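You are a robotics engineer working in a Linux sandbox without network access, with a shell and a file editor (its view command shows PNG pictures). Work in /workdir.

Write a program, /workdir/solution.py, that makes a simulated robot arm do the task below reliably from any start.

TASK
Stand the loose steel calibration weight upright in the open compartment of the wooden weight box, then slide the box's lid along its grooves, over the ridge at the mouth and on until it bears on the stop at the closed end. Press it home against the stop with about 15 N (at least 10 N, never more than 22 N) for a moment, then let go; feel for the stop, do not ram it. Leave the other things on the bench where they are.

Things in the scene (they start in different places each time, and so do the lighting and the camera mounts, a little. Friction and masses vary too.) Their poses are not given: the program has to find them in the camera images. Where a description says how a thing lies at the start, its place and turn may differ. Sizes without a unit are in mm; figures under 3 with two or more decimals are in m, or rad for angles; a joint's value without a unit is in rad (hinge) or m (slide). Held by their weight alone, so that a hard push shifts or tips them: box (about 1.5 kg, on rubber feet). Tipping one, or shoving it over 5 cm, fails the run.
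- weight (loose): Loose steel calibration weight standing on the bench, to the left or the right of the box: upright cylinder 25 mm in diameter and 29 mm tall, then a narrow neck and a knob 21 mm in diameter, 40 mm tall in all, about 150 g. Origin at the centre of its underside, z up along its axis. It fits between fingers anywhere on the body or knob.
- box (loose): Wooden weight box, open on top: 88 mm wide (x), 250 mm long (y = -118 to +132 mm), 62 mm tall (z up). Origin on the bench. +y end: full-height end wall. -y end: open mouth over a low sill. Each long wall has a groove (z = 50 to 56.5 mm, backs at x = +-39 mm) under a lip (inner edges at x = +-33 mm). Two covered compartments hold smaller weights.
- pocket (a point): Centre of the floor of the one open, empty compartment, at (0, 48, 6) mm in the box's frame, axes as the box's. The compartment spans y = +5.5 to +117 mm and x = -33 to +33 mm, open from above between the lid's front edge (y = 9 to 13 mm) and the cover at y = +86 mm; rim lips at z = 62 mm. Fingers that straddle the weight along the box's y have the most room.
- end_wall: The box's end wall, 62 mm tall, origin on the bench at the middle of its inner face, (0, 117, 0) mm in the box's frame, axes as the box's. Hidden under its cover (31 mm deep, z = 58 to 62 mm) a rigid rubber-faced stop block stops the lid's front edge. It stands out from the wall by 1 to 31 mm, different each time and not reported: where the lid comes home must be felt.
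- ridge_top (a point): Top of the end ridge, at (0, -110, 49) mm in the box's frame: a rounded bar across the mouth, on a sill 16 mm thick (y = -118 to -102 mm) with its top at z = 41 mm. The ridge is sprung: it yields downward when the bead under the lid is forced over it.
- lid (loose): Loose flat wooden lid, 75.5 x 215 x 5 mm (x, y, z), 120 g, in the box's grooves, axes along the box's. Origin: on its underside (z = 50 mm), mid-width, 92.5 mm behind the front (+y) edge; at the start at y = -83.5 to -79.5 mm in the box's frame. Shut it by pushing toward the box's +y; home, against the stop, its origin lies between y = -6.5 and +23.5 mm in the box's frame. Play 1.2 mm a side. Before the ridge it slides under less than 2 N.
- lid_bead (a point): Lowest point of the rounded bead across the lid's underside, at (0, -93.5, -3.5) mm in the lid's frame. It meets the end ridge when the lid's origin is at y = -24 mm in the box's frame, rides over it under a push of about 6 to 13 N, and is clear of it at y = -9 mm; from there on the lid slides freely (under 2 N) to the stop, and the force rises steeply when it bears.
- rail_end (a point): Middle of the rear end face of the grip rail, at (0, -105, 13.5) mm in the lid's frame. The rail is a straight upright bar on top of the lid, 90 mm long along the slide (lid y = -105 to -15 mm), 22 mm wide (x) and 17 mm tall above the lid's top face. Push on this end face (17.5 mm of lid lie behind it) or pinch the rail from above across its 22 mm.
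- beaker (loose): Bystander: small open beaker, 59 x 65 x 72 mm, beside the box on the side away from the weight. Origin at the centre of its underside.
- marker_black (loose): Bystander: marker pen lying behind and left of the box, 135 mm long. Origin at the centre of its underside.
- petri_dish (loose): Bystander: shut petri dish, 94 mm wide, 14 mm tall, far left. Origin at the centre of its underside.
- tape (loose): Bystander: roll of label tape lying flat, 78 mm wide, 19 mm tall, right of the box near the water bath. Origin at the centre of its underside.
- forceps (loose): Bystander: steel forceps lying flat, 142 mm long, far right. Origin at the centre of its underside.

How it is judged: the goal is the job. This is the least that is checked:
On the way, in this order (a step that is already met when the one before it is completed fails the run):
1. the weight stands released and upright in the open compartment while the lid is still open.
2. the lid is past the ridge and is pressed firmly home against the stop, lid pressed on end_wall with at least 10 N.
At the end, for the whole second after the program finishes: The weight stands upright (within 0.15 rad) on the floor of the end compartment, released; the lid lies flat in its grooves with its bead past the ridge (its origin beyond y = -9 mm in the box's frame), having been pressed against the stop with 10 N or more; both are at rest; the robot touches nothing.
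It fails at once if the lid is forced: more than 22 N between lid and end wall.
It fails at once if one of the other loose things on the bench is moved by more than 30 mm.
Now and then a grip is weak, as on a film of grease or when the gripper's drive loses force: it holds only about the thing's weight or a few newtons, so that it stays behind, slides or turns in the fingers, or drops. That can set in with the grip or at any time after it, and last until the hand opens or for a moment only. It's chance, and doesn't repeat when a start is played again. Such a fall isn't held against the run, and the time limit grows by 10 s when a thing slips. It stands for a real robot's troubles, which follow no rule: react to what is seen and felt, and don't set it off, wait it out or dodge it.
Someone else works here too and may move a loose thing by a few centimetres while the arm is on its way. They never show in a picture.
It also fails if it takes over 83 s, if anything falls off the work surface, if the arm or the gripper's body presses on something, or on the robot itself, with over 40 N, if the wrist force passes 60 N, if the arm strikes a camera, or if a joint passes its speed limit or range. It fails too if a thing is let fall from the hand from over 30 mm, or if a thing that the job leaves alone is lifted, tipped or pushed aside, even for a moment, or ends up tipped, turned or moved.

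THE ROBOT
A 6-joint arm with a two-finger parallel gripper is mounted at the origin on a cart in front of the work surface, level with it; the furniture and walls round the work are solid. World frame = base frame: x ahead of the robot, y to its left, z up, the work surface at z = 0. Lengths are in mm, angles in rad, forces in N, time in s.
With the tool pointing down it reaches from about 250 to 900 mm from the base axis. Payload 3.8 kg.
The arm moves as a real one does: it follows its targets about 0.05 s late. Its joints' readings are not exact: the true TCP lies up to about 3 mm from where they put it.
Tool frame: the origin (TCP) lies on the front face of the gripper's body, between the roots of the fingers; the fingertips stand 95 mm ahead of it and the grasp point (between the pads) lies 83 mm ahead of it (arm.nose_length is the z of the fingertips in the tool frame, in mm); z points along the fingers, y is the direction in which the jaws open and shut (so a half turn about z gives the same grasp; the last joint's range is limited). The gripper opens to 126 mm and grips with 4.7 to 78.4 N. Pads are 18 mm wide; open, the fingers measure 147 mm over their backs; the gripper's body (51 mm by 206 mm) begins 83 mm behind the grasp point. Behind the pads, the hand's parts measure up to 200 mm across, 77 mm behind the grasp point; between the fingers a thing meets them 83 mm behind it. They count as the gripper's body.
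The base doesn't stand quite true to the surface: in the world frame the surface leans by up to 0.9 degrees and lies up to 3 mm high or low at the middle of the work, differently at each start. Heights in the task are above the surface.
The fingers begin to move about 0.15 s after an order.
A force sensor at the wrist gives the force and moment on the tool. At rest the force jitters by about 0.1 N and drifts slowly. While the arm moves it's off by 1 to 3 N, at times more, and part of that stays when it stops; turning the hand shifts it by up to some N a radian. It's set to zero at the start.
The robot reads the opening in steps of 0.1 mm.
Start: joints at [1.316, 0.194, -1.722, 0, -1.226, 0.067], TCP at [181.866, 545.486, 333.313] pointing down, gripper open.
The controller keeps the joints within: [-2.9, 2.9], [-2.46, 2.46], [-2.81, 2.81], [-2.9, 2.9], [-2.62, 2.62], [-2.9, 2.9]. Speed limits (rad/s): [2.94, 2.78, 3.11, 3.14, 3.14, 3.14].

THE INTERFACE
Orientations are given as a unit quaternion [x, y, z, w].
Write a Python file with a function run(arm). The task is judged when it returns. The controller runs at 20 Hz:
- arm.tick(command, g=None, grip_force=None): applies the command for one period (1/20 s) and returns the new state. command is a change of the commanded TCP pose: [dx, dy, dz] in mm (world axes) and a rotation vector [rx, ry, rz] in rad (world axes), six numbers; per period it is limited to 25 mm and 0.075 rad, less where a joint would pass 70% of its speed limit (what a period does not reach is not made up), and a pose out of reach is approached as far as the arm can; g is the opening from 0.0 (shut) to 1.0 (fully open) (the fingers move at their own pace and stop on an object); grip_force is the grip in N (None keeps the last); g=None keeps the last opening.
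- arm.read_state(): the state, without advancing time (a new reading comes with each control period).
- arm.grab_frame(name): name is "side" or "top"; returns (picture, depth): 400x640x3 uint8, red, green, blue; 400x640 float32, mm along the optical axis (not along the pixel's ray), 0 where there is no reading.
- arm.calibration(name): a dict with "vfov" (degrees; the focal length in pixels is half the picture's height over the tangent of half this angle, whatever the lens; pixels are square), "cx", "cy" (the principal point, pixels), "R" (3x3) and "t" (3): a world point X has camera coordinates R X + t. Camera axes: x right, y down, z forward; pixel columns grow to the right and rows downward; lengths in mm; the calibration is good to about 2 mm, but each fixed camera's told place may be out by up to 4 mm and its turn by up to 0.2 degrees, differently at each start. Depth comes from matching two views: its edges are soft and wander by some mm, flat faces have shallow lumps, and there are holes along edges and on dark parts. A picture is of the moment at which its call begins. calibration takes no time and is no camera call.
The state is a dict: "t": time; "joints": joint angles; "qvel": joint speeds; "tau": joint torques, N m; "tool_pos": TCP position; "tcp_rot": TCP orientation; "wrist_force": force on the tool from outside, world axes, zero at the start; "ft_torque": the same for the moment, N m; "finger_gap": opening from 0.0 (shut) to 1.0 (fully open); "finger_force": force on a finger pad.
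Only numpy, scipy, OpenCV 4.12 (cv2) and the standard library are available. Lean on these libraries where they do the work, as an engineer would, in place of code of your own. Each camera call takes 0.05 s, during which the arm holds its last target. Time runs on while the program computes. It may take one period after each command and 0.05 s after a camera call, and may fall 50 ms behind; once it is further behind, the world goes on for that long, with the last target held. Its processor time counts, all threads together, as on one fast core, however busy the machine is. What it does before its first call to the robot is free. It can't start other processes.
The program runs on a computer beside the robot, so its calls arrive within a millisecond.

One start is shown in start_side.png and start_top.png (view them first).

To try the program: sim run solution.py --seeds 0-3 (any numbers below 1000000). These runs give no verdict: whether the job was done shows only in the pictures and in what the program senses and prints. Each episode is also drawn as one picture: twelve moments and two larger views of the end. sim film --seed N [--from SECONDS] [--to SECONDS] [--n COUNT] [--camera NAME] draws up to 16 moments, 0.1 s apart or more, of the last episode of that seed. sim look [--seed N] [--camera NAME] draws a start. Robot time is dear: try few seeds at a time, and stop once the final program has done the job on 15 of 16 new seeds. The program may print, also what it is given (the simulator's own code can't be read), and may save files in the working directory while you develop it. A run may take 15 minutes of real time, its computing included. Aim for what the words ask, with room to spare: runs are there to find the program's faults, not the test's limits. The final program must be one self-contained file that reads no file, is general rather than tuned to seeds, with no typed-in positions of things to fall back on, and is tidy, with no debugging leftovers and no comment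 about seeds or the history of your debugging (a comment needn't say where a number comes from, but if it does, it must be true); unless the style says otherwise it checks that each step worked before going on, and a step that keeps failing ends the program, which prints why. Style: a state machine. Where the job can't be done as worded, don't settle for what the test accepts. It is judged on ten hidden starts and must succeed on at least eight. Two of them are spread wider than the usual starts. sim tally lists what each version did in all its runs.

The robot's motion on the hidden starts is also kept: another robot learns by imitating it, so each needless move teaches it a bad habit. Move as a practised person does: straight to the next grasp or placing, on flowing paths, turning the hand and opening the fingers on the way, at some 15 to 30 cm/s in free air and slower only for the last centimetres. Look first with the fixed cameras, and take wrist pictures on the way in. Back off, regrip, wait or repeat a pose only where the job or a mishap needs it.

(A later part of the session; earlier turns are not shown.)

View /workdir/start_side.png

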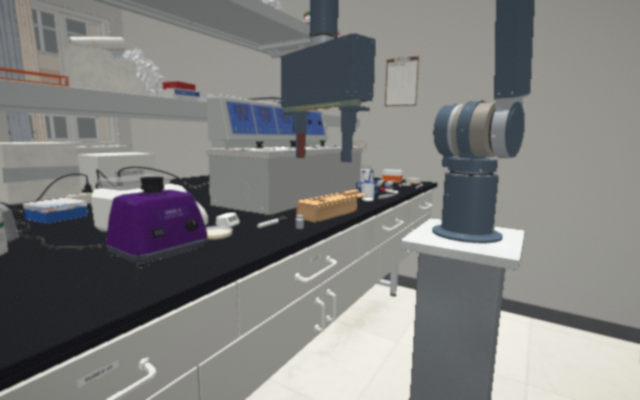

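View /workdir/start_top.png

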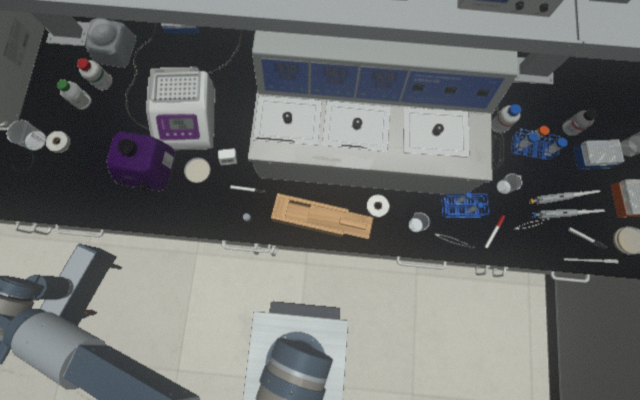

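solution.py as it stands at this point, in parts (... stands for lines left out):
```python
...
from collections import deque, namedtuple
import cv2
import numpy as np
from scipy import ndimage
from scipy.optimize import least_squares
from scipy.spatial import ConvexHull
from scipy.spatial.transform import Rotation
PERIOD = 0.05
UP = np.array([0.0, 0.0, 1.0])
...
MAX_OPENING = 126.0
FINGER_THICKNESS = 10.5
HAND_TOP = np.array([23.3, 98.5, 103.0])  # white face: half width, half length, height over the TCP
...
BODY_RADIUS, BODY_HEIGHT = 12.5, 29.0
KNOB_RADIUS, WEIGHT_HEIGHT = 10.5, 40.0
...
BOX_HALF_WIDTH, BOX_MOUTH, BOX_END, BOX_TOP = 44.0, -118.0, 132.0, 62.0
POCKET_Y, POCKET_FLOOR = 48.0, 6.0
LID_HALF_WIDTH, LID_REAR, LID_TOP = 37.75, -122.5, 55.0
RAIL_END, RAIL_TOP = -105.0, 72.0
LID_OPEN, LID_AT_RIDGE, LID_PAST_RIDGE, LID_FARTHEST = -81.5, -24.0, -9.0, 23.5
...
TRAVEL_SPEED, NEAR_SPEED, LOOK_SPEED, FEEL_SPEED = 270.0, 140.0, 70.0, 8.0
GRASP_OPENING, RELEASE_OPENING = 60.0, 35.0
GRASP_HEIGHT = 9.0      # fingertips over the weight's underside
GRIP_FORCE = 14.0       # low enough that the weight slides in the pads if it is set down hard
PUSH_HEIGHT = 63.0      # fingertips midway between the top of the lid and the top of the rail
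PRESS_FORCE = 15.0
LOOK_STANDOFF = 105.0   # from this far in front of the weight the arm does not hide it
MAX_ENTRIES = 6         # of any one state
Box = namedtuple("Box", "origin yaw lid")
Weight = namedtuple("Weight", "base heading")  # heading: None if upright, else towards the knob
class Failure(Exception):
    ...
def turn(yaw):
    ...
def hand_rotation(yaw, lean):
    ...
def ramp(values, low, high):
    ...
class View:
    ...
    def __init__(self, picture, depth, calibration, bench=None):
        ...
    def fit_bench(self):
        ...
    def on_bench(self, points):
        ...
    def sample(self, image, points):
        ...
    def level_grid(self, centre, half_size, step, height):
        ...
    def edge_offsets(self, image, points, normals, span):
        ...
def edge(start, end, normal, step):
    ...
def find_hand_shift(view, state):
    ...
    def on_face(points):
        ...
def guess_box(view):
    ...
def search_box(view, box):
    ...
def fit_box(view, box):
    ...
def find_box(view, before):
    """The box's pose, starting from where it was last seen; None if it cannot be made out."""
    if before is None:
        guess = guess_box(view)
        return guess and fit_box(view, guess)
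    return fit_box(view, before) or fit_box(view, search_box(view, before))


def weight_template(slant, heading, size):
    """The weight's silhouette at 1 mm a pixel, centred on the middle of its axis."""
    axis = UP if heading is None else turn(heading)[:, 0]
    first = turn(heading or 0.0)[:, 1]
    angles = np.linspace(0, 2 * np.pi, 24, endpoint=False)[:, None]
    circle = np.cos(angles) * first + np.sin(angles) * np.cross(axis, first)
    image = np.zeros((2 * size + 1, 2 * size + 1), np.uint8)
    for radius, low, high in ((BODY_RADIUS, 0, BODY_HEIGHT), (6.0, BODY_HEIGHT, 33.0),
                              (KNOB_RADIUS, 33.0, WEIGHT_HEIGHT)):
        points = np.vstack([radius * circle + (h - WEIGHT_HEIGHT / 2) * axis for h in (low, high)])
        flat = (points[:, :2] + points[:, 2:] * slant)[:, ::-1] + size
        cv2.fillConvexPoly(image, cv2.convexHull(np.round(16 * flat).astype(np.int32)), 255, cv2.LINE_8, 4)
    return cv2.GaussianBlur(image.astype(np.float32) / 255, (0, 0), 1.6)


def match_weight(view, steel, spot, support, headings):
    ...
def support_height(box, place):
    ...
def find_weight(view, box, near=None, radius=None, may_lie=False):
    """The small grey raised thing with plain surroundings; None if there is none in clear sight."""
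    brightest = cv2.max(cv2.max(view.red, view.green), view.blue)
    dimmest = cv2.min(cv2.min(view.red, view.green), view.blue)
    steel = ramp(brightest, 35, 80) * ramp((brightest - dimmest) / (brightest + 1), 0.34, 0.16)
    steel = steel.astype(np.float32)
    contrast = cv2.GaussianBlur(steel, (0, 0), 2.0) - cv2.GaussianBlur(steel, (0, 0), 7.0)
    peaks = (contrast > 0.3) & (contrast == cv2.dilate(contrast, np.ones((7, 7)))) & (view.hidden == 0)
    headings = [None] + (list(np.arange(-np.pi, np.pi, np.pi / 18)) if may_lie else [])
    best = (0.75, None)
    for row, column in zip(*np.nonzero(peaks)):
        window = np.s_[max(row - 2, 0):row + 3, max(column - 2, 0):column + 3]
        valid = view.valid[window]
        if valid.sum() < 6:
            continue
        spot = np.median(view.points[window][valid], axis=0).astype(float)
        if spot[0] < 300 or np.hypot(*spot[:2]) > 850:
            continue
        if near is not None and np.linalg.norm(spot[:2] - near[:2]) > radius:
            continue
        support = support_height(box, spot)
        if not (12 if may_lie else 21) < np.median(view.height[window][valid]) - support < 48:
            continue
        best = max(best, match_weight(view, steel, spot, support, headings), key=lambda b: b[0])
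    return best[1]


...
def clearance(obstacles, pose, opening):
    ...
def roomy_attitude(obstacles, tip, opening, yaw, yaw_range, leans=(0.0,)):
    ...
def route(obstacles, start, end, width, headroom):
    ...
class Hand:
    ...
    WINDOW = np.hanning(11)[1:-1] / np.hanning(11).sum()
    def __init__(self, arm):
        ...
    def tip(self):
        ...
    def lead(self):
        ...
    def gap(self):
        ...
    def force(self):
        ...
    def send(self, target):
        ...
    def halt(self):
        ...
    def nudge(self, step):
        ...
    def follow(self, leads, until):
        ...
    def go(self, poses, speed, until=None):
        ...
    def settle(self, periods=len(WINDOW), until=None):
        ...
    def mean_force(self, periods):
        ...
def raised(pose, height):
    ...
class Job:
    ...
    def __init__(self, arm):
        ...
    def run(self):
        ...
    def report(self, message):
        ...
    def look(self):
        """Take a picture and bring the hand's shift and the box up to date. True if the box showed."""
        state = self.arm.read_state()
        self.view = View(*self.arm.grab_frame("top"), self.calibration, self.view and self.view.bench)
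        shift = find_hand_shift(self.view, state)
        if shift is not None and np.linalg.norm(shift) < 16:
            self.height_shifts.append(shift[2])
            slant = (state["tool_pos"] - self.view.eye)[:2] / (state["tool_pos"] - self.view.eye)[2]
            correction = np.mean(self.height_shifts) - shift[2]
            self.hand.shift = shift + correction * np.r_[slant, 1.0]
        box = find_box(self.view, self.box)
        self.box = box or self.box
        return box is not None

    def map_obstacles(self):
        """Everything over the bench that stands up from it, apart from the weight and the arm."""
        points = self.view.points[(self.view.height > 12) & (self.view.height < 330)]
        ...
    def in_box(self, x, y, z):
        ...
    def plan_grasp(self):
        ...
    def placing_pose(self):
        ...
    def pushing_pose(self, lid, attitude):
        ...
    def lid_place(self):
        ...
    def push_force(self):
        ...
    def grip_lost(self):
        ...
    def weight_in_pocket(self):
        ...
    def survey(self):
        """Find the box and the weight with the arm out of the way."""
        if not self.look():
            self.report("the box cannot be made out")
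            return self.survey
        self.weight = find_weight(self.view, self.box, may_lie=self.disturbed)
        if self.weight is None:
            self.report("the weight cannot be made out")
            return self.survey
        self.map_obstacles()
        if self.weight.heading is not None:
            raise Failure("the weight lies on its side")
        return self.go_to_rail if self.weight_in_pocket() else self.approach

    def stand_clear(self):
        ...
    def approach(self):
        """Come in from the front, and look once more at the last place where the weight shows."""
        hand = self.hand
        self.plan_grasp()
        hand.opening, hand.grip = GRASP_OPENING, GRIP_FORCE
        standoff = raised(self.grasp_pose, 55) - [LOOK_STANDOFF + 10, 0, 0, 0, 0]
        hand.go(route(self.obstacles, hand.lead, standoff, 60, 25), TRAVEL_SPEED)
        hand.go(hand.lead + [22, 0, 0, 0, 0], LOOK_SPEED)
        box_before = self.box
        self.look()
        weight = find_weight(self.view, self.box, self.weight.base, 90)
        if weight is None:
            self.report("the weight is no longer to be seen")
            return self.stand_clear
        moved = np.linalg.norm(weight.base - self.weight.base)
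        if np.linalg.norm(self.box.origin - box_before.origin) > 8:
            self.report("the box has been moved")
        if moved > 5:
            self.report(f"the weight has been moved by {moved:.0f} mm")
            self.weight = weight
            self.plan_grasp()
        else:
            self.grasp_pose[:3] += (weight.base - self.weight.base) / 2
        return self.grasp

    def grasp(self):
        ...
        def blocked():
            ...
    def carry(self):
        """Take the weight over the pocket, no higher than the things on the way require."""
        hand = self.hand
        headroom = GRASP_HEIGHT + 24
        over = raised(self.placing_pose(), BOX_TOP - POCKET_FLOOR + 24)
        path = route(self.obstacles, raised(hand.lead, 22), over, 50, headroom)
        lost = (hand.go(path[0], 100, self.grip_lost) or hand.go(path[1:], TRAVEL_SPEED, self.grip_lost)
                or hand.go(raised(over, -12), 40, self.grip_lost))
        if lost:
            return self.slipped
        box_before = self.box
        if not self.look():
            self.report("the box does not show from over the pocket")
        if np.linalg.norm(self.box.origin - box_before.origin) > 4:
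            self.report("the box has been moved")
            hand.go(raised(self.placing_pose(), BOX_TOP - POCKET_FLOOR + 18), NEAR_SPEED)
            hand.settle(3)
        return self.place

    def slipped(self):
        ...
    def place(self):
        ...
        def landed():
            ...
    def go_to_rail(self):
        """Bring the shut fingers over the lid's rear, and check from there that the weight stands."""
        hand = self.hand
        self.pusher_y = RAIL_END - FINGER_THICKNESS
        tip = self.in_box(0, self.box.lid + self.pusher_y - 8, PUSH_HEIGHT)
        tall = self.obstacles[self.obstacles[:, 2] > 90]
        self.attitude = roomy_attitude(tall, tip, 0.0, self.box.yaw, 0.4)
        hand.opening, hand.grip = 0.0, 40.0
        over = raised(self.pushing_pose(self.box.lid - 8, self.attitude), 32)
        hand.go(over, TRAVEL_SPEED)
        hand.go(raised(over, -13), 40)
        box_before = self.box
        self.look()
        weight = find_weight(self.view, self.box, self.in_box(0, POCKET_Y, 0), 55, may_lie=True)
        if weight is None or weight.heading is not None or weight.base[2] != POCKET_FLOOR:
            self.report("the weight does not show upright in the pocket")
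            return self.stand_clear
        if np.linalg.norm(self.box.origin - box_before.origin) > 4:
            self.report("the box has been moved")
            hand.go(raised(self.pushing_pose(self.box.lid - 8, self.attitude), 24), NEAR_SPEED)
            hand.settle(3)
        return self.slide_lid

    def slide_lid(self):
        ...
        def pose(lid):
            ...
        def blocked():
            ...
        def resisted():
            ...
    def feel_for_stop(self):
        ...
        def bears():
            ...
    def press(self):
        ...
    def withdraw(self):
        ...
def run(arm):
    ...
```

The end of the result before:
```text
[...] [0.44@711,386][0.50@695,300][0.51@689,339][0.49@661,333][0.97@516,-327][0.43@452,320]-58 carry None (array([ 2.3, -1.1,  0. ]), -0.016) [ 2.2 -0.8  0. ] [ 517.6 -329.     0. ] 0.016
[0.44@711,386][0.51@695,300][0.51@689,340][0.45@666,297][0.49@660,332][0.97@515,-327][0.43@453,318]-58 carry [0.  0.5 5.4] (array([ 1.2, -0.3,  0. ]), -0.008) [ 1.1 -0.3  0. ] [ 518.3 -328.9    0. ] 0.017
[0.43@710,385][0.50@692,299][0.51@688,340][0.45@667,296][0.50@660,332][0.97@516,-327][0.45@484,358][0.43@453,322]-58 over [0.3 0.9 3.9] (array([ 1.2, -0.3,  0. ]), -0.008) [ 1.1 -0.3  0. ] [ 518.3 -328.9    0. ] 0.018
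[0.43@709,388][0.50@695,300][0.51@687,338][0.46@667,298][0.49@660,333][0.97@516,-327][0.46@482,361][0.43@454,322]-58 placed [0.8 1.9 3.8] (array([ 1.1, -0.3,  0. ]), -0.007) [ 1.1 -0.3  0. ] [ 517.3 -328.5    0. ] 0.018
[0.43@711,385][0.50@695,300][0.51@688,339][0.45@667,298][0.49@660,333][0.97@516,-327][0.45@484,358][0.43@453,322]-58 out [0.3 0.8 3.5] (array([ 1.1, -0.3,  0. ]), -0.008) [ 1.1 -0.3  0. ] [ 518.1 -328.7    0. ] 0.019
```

```bash
cd /workdir; python3 - <<'E'
s=open('solution.py').read()
s=s.replace("best = (0.75, None)","best = (0.82, None)")
s=s.replace('''        box = find_box(self.view, self.box)
        self.box = box or self.box
        return box is not None
''','''        box = find_box(self.view, self.box)
        if box is not None and (self.box is None or boxes_differ(box, self.box)):
            if self.box is not None:
                self.report("the box or its lid has moved")
            self.box = box
        return box is not None
''')
s=s.replace('''def weight_template(''','''def boxes_differ(one, other):
    """Whether two poses differ by more than a partly hidden view can account for."""
    return (np.linalg.norm(one.origin - other.origin) > 3 or abs(one.yaw - other.yaw) > 0.02
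            or abs(one.lid - other.lid) > 3)


def weight_template(''')
s=s.replace('''        if np.linalg.norm(self.box.origin - box_before.origin) > 8:
            self.report("the box has been moved")
''','').replace('''        box_before = self.box
        self.look()
        weight = find_weight(self.view, self.box, self.weight''','''        self.look()
        weight = find_weight(self.view, self.box, self.weight''')
s=s.replace('''        if np.linalg.norm(self.box.origin - box_before.origin) > 4:
            self.report("the box has been moved")
''','''        if self.box is not box_before:
''')
open('solution.py','w').write(s)
E
cat > mkdev.py <<'E'
import sys
s=open('solution.py').read()
extra=open(sys.argv[1]).read() if len(sys.argv)>1 else ''
open('dev.py','w').write(s+'''
import pickle,sys,time
_run=run
class Rec:
    def __init__(s,a): s.a=a;s.nose_length=a.nose_length;s.log=[];s.fr=[];s.read_state=a.read_state;s.calibration=a.calibration
    def where(s):
        f=sys._getframe(2);n=''
        while f:
            if f.f_code.co_name=='run' and 'entries' in f.f_locals: return n
            n=f.f_code.co_name;f=f.f_back
    def tick(s,c,g=None,f=None):
        st=s.a.tick(c,g,f);s.log.append((s.where(),np.array(c),g,st));return st
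    def grab_frame(s,n):
        st=s.a.read_state();r=s.a.grab_frame(n);s.fr.append((s.where(),st,r[0],r[1]));return r
def run(arm):
    r=Rec(arm)
    try:_run(r)
    finally:
        k='%d_%d'%(abs(arm.calibration('top')['t'][1]*100)%10000,time.time()%10000);print('log',k)
        pickle.dump(dict(log=r.log,fr=r.fr[:30],cal=arm.calibration('top')),open('/workdir/logs/d_%s.pkl'%k,'wb'))
'''+extra)
E
python3 mkdev.py; sim run dev.py --seeds 2-7
```

```text
seed 2: ran (18.61 s, 1.81 s of it while the program computed)
  peaks (forces smoothed over 0.04 s; joint_speed as a share of its limit): {'wrist_N': 2.14, 'joint_speed': 0.38}; upsets: ['weight was moved 19 mm at 3.2 s']
  printed:
      3.7 s  the weight is no longer to be seen
      6.0 s  the weight is no longer to be seen
      8.5 s  the weight is no longer to be seen
     11.0 s  the weight is no longer to be seen
     13.6 s  the weight is no longer to be seen
     16.0 s  the weight is no longer to be seen
    Stopped: 'survey' was tried 6 times without success
    log 1206_4978
seed 3: ran (19.58 s, 1.68 s of it while the program computed)
  peaks (forces smoothed over 0.04 s; joint_speed as a share of its limit): {'wrist_N': 2.18, 'joint_speed': 0.29}; upsets: ['weight was moved 25 mm at 2.9 s']
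  printed:
      3.8 s  the weight is no longer to be seen
      6.4 s  the weight is no longer to be seen
      9.0 s  the weight is no longer to be seen
     11.6 s  the weight is no longer to be seen
     14.2 s  the weight is no longer to be seen
     16.9 s  the weight is no longer to be seen
    Stopped: 'survey' was tried 6 times without success
    log 972_4975
seed 4: ran (21.05 s, 0.3 s of it while the program computed)
  peaks (forces smoothed over 0.04 s; joint_speed as a share of its limit): {'wrist_N': 14.56, 'joint_speed': 0.32}
  printed:
      1.5 s  the weight is no longer to be seen
      9.6 s  set down +1.7 mm from the expected height
     14.1 s  ridge met at -18.4
     18.8 s  pressed home at y = 2.3 mm with 13.7 N
     19.8 s  done
    log 3600_4976
seed 5: ran (19.5 s)
  peaks (forces smoothed over 0.04 s; joint_speed as a share of its limit): {'wrist_N': 16.06, 'joint_speed': 0.22}
  printed:
      6.5 s  set down +1.3 mm from the expected height
     10.9 s  ridge met at -20.5
     17.2 s  pressed home at y = 24.7 mm with 13.8 N
     18.2 s  done
    log 2116_4975
seed 6: ran (19.8 s)
  peaks (forces smoothed over 0.04 s; joint_speed as a share of its limit): {'wrist_N': 15.78, 'joint_speed': 0.19}
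  printed:
      7.3 s  set down +0.8 mm from the expected height
     11.8 s  ridge met at -19.5
     17.5 s  pressed home at y = 7.0 mm with 13.7 N
     18.5 s  done
    log 618_4988
seed 7: ran (16.3 s)
  peaks (forces smoothed over 0.04 s; joint_speed as a share of its limit): {'wrist_N': 16.92, 'joint_speed': 0.24}
  printed:
      6.4 s  set down +1.6 mm from the expected height
     10.8 s  ridge met at -19.5
     14.1 s  pressed home at y = 3.5 mm with 15.9 N
     15.0 s  done
    log 473_4986
seed 2 drawn, picture: /workdir/pics/film_15_2.png
seed 3 drawn, picture: /workdir/pics/film_15_3.png
seed 4 drawn, picture: /workdir/pics/film_15_4.png
seed 5 drawn, picture: /workdir/pics/film_15_5.png
seed 6 drawn, picture: /workdir/pics/film_15_6.png
seed 7 drawn, picture: /workdir/pics/film_15_7.png
6 run
```

```bash
cd /workdir; cat > show.py <<'E'
import pickle,cv2,numpy as np,sys
rows=[]
for k in sys.argv[1:]:
    d=pickle.load(open('logs/d_%s.pkl'%k,'rb'));T=[]
    for tag,s,im,dep in d['fr'][:12]:
        c=im[140:290,130:500,::-1].copy();cv2.putText(c,'%s %s %.1f'%(k,tag,s['t']),(2,12),0,.4,(0,255,255));T.append(c)
    while len(T)%4:T.append(T[0]*0)
    rows+=[np.hstack(T[i:i+4]) for i in range(0,len(T),4)]
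cv2.imwrite('a.png',cv2.resize(np.vstack(rows),None,fx=1.35,fy=1.35))
E
python3 show.py 1206_4978 972_4975 3600_4976
```

View /workdir/a.png

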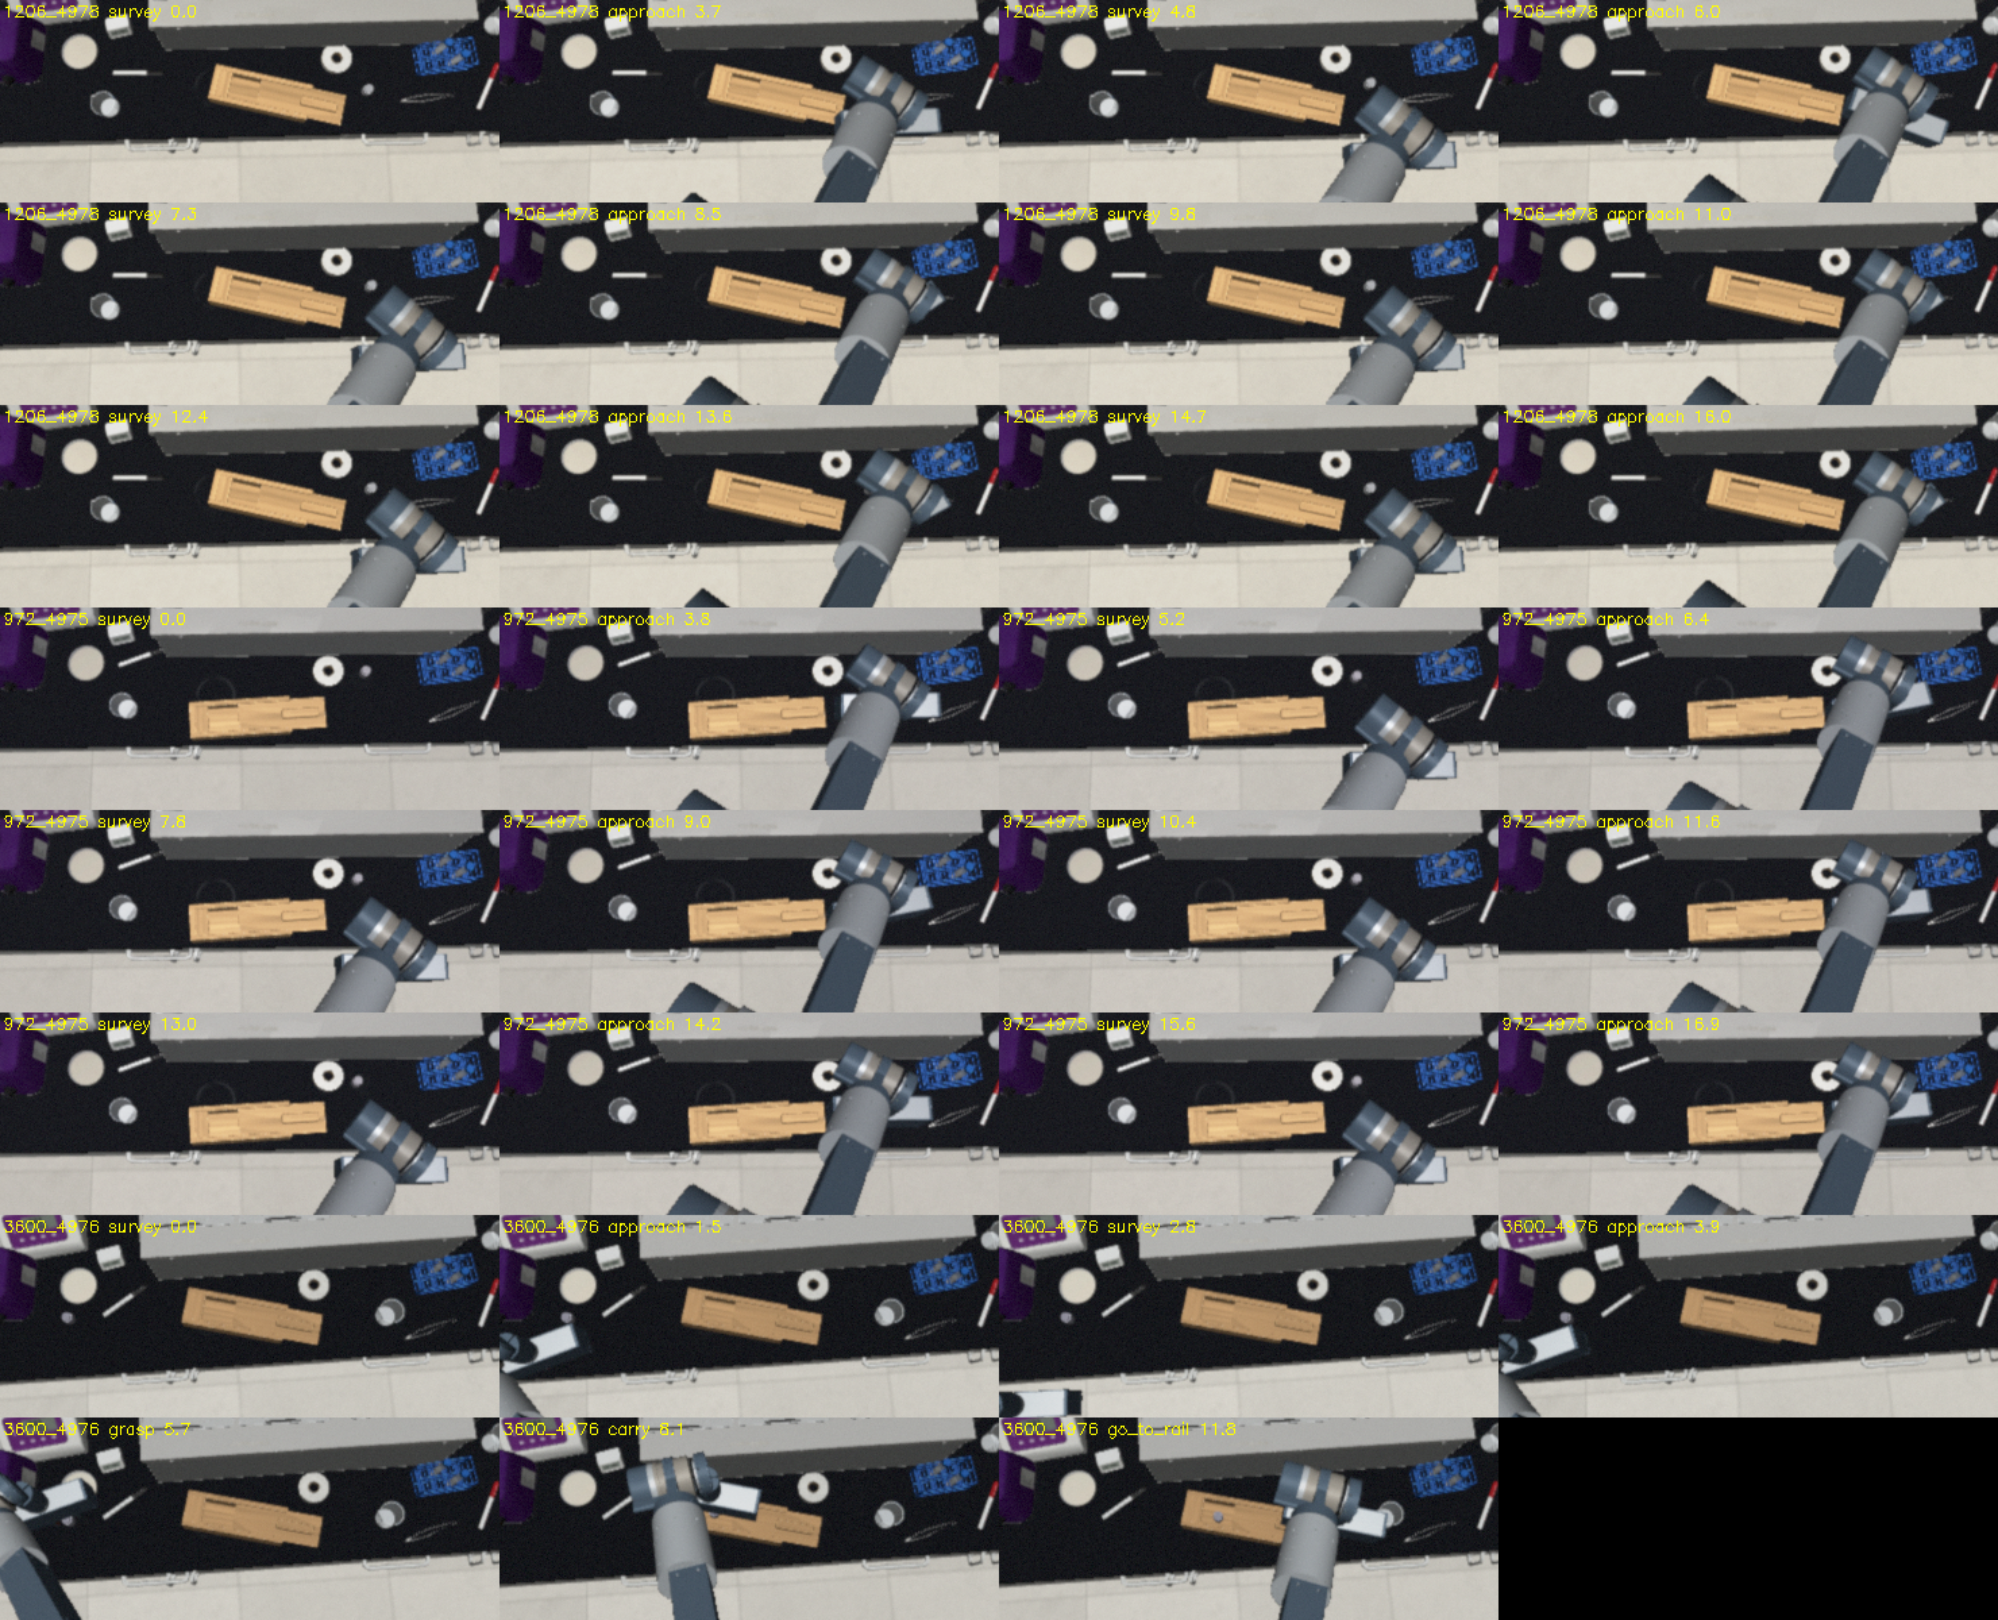

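```bash
cd /workdir; cat > t2.py <<'E'
import pickle,glob,time,numpy as np,solution as S,cv2
np.set_printoptions(precision=1,suppress=True,linewidth=200,legacy='1.25')
for fn,w,t in(('logs/r_-58.pkl',(494,-328),2.8),('logs/d_1206_4978.pkl',(494,-328),3.2),('logs/d_972_4975.pkl',(564,-323),2.9)):
    for l in pickle.load(open(fn,'rb'))['log']:
        s=l[-1]
        if abs(s['t']-t)<.06:
            d=s['tool_pos']-[*w,0];print(fn,round(s['t'],2),d,'h %.0f tcp %.0f grasp %.0f'%(np.hypot(*d[:2]),np.linalg.norm(d),np.linalg.norm(d-[0,0,83+20])))
ims=[]
for k,idx in(('1206_4978',(1,2)),('972_4975',(1,)),('3600_4976',(5,))):
  d=pickle.load(open('logs/d_%s.pkl'%k,'rb'))
  for i in idx:
    tag,s,im,dep=d['fr'][i];v=S.View(im,dep,d['cal']);p=s['tool_pos'];az=np.arctan2(p[1],p[0])
    m=v.height>250;L=(v.points[m]-(p-[0,0,95]))@S.turn(az);C=im[m][:,::-1]
    a=np.full((1000,500,3),255,'u1')
    for (x,y,z),c in zip(L,C):
        cv2.circle(a,(int(x+380),int(200-y)),1,c.tolist(),-1)
        if abs(y)<110:cv2.circle(a,(int(x+380),int(1200-z)),1,c.tolist(),-1)
    cv2.line(a,(380,0),(380,1000),(0,0,255));cv2.line(a,(0,200),(500,200),(0,0,255))
    for z in range(300,800,100):cv2.putText(a,str(z),(440,1200-z),0,.5,(0,0,255));cv2.line(a,(0,1200-z),(500,1200-z),(200,200,255))
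    cv2.putText(a,str(p),(5,20),0,.5,(0,0,255));ims.append(a)
cv2.imwrite('a.png',np.hstack(ims))
E
python3 t2.py
```

View /workdir/a.png

```text
logs/r_-58.pkl 2.75 [-56.4 158.7 229.8] h 168 tcp 285 grasp 211
logs/r_-58.pkl 2.8 [-49.9 140.9 227.1] h 149 tcp 272 grasp 194
logs/r_-58.pkl 2.85 [-44.1 124.4 224.3] h 132 tcp 260 grasp 179
logs/d_1206_4978.pkl 3.15 [-150.3  136.   181.8] h 203 tcp 272 grasp 217
logs/d_1206_4978.pkl 3.2 [-147.3  123.1  179.2] h 192 tcp 263 grasp 207
logs/d_1206_4978.pkl 3.25 [-144.3  110.2  176.7] h 182 tcp 253 grasp 196
logs/d_972_4975.pkl 2.85 [-189.6  216.5  216. ] h 288 tcp 360 grasp 309
logs/d_972_4975.pkl 2.9 [-185.8  204.   213.7] h 276 tcp 349 grasp 297
logs/d_972_4975.pkl 2.95 [-182.   191.4  211.4] h 264 tcp 338 grasp 286
```

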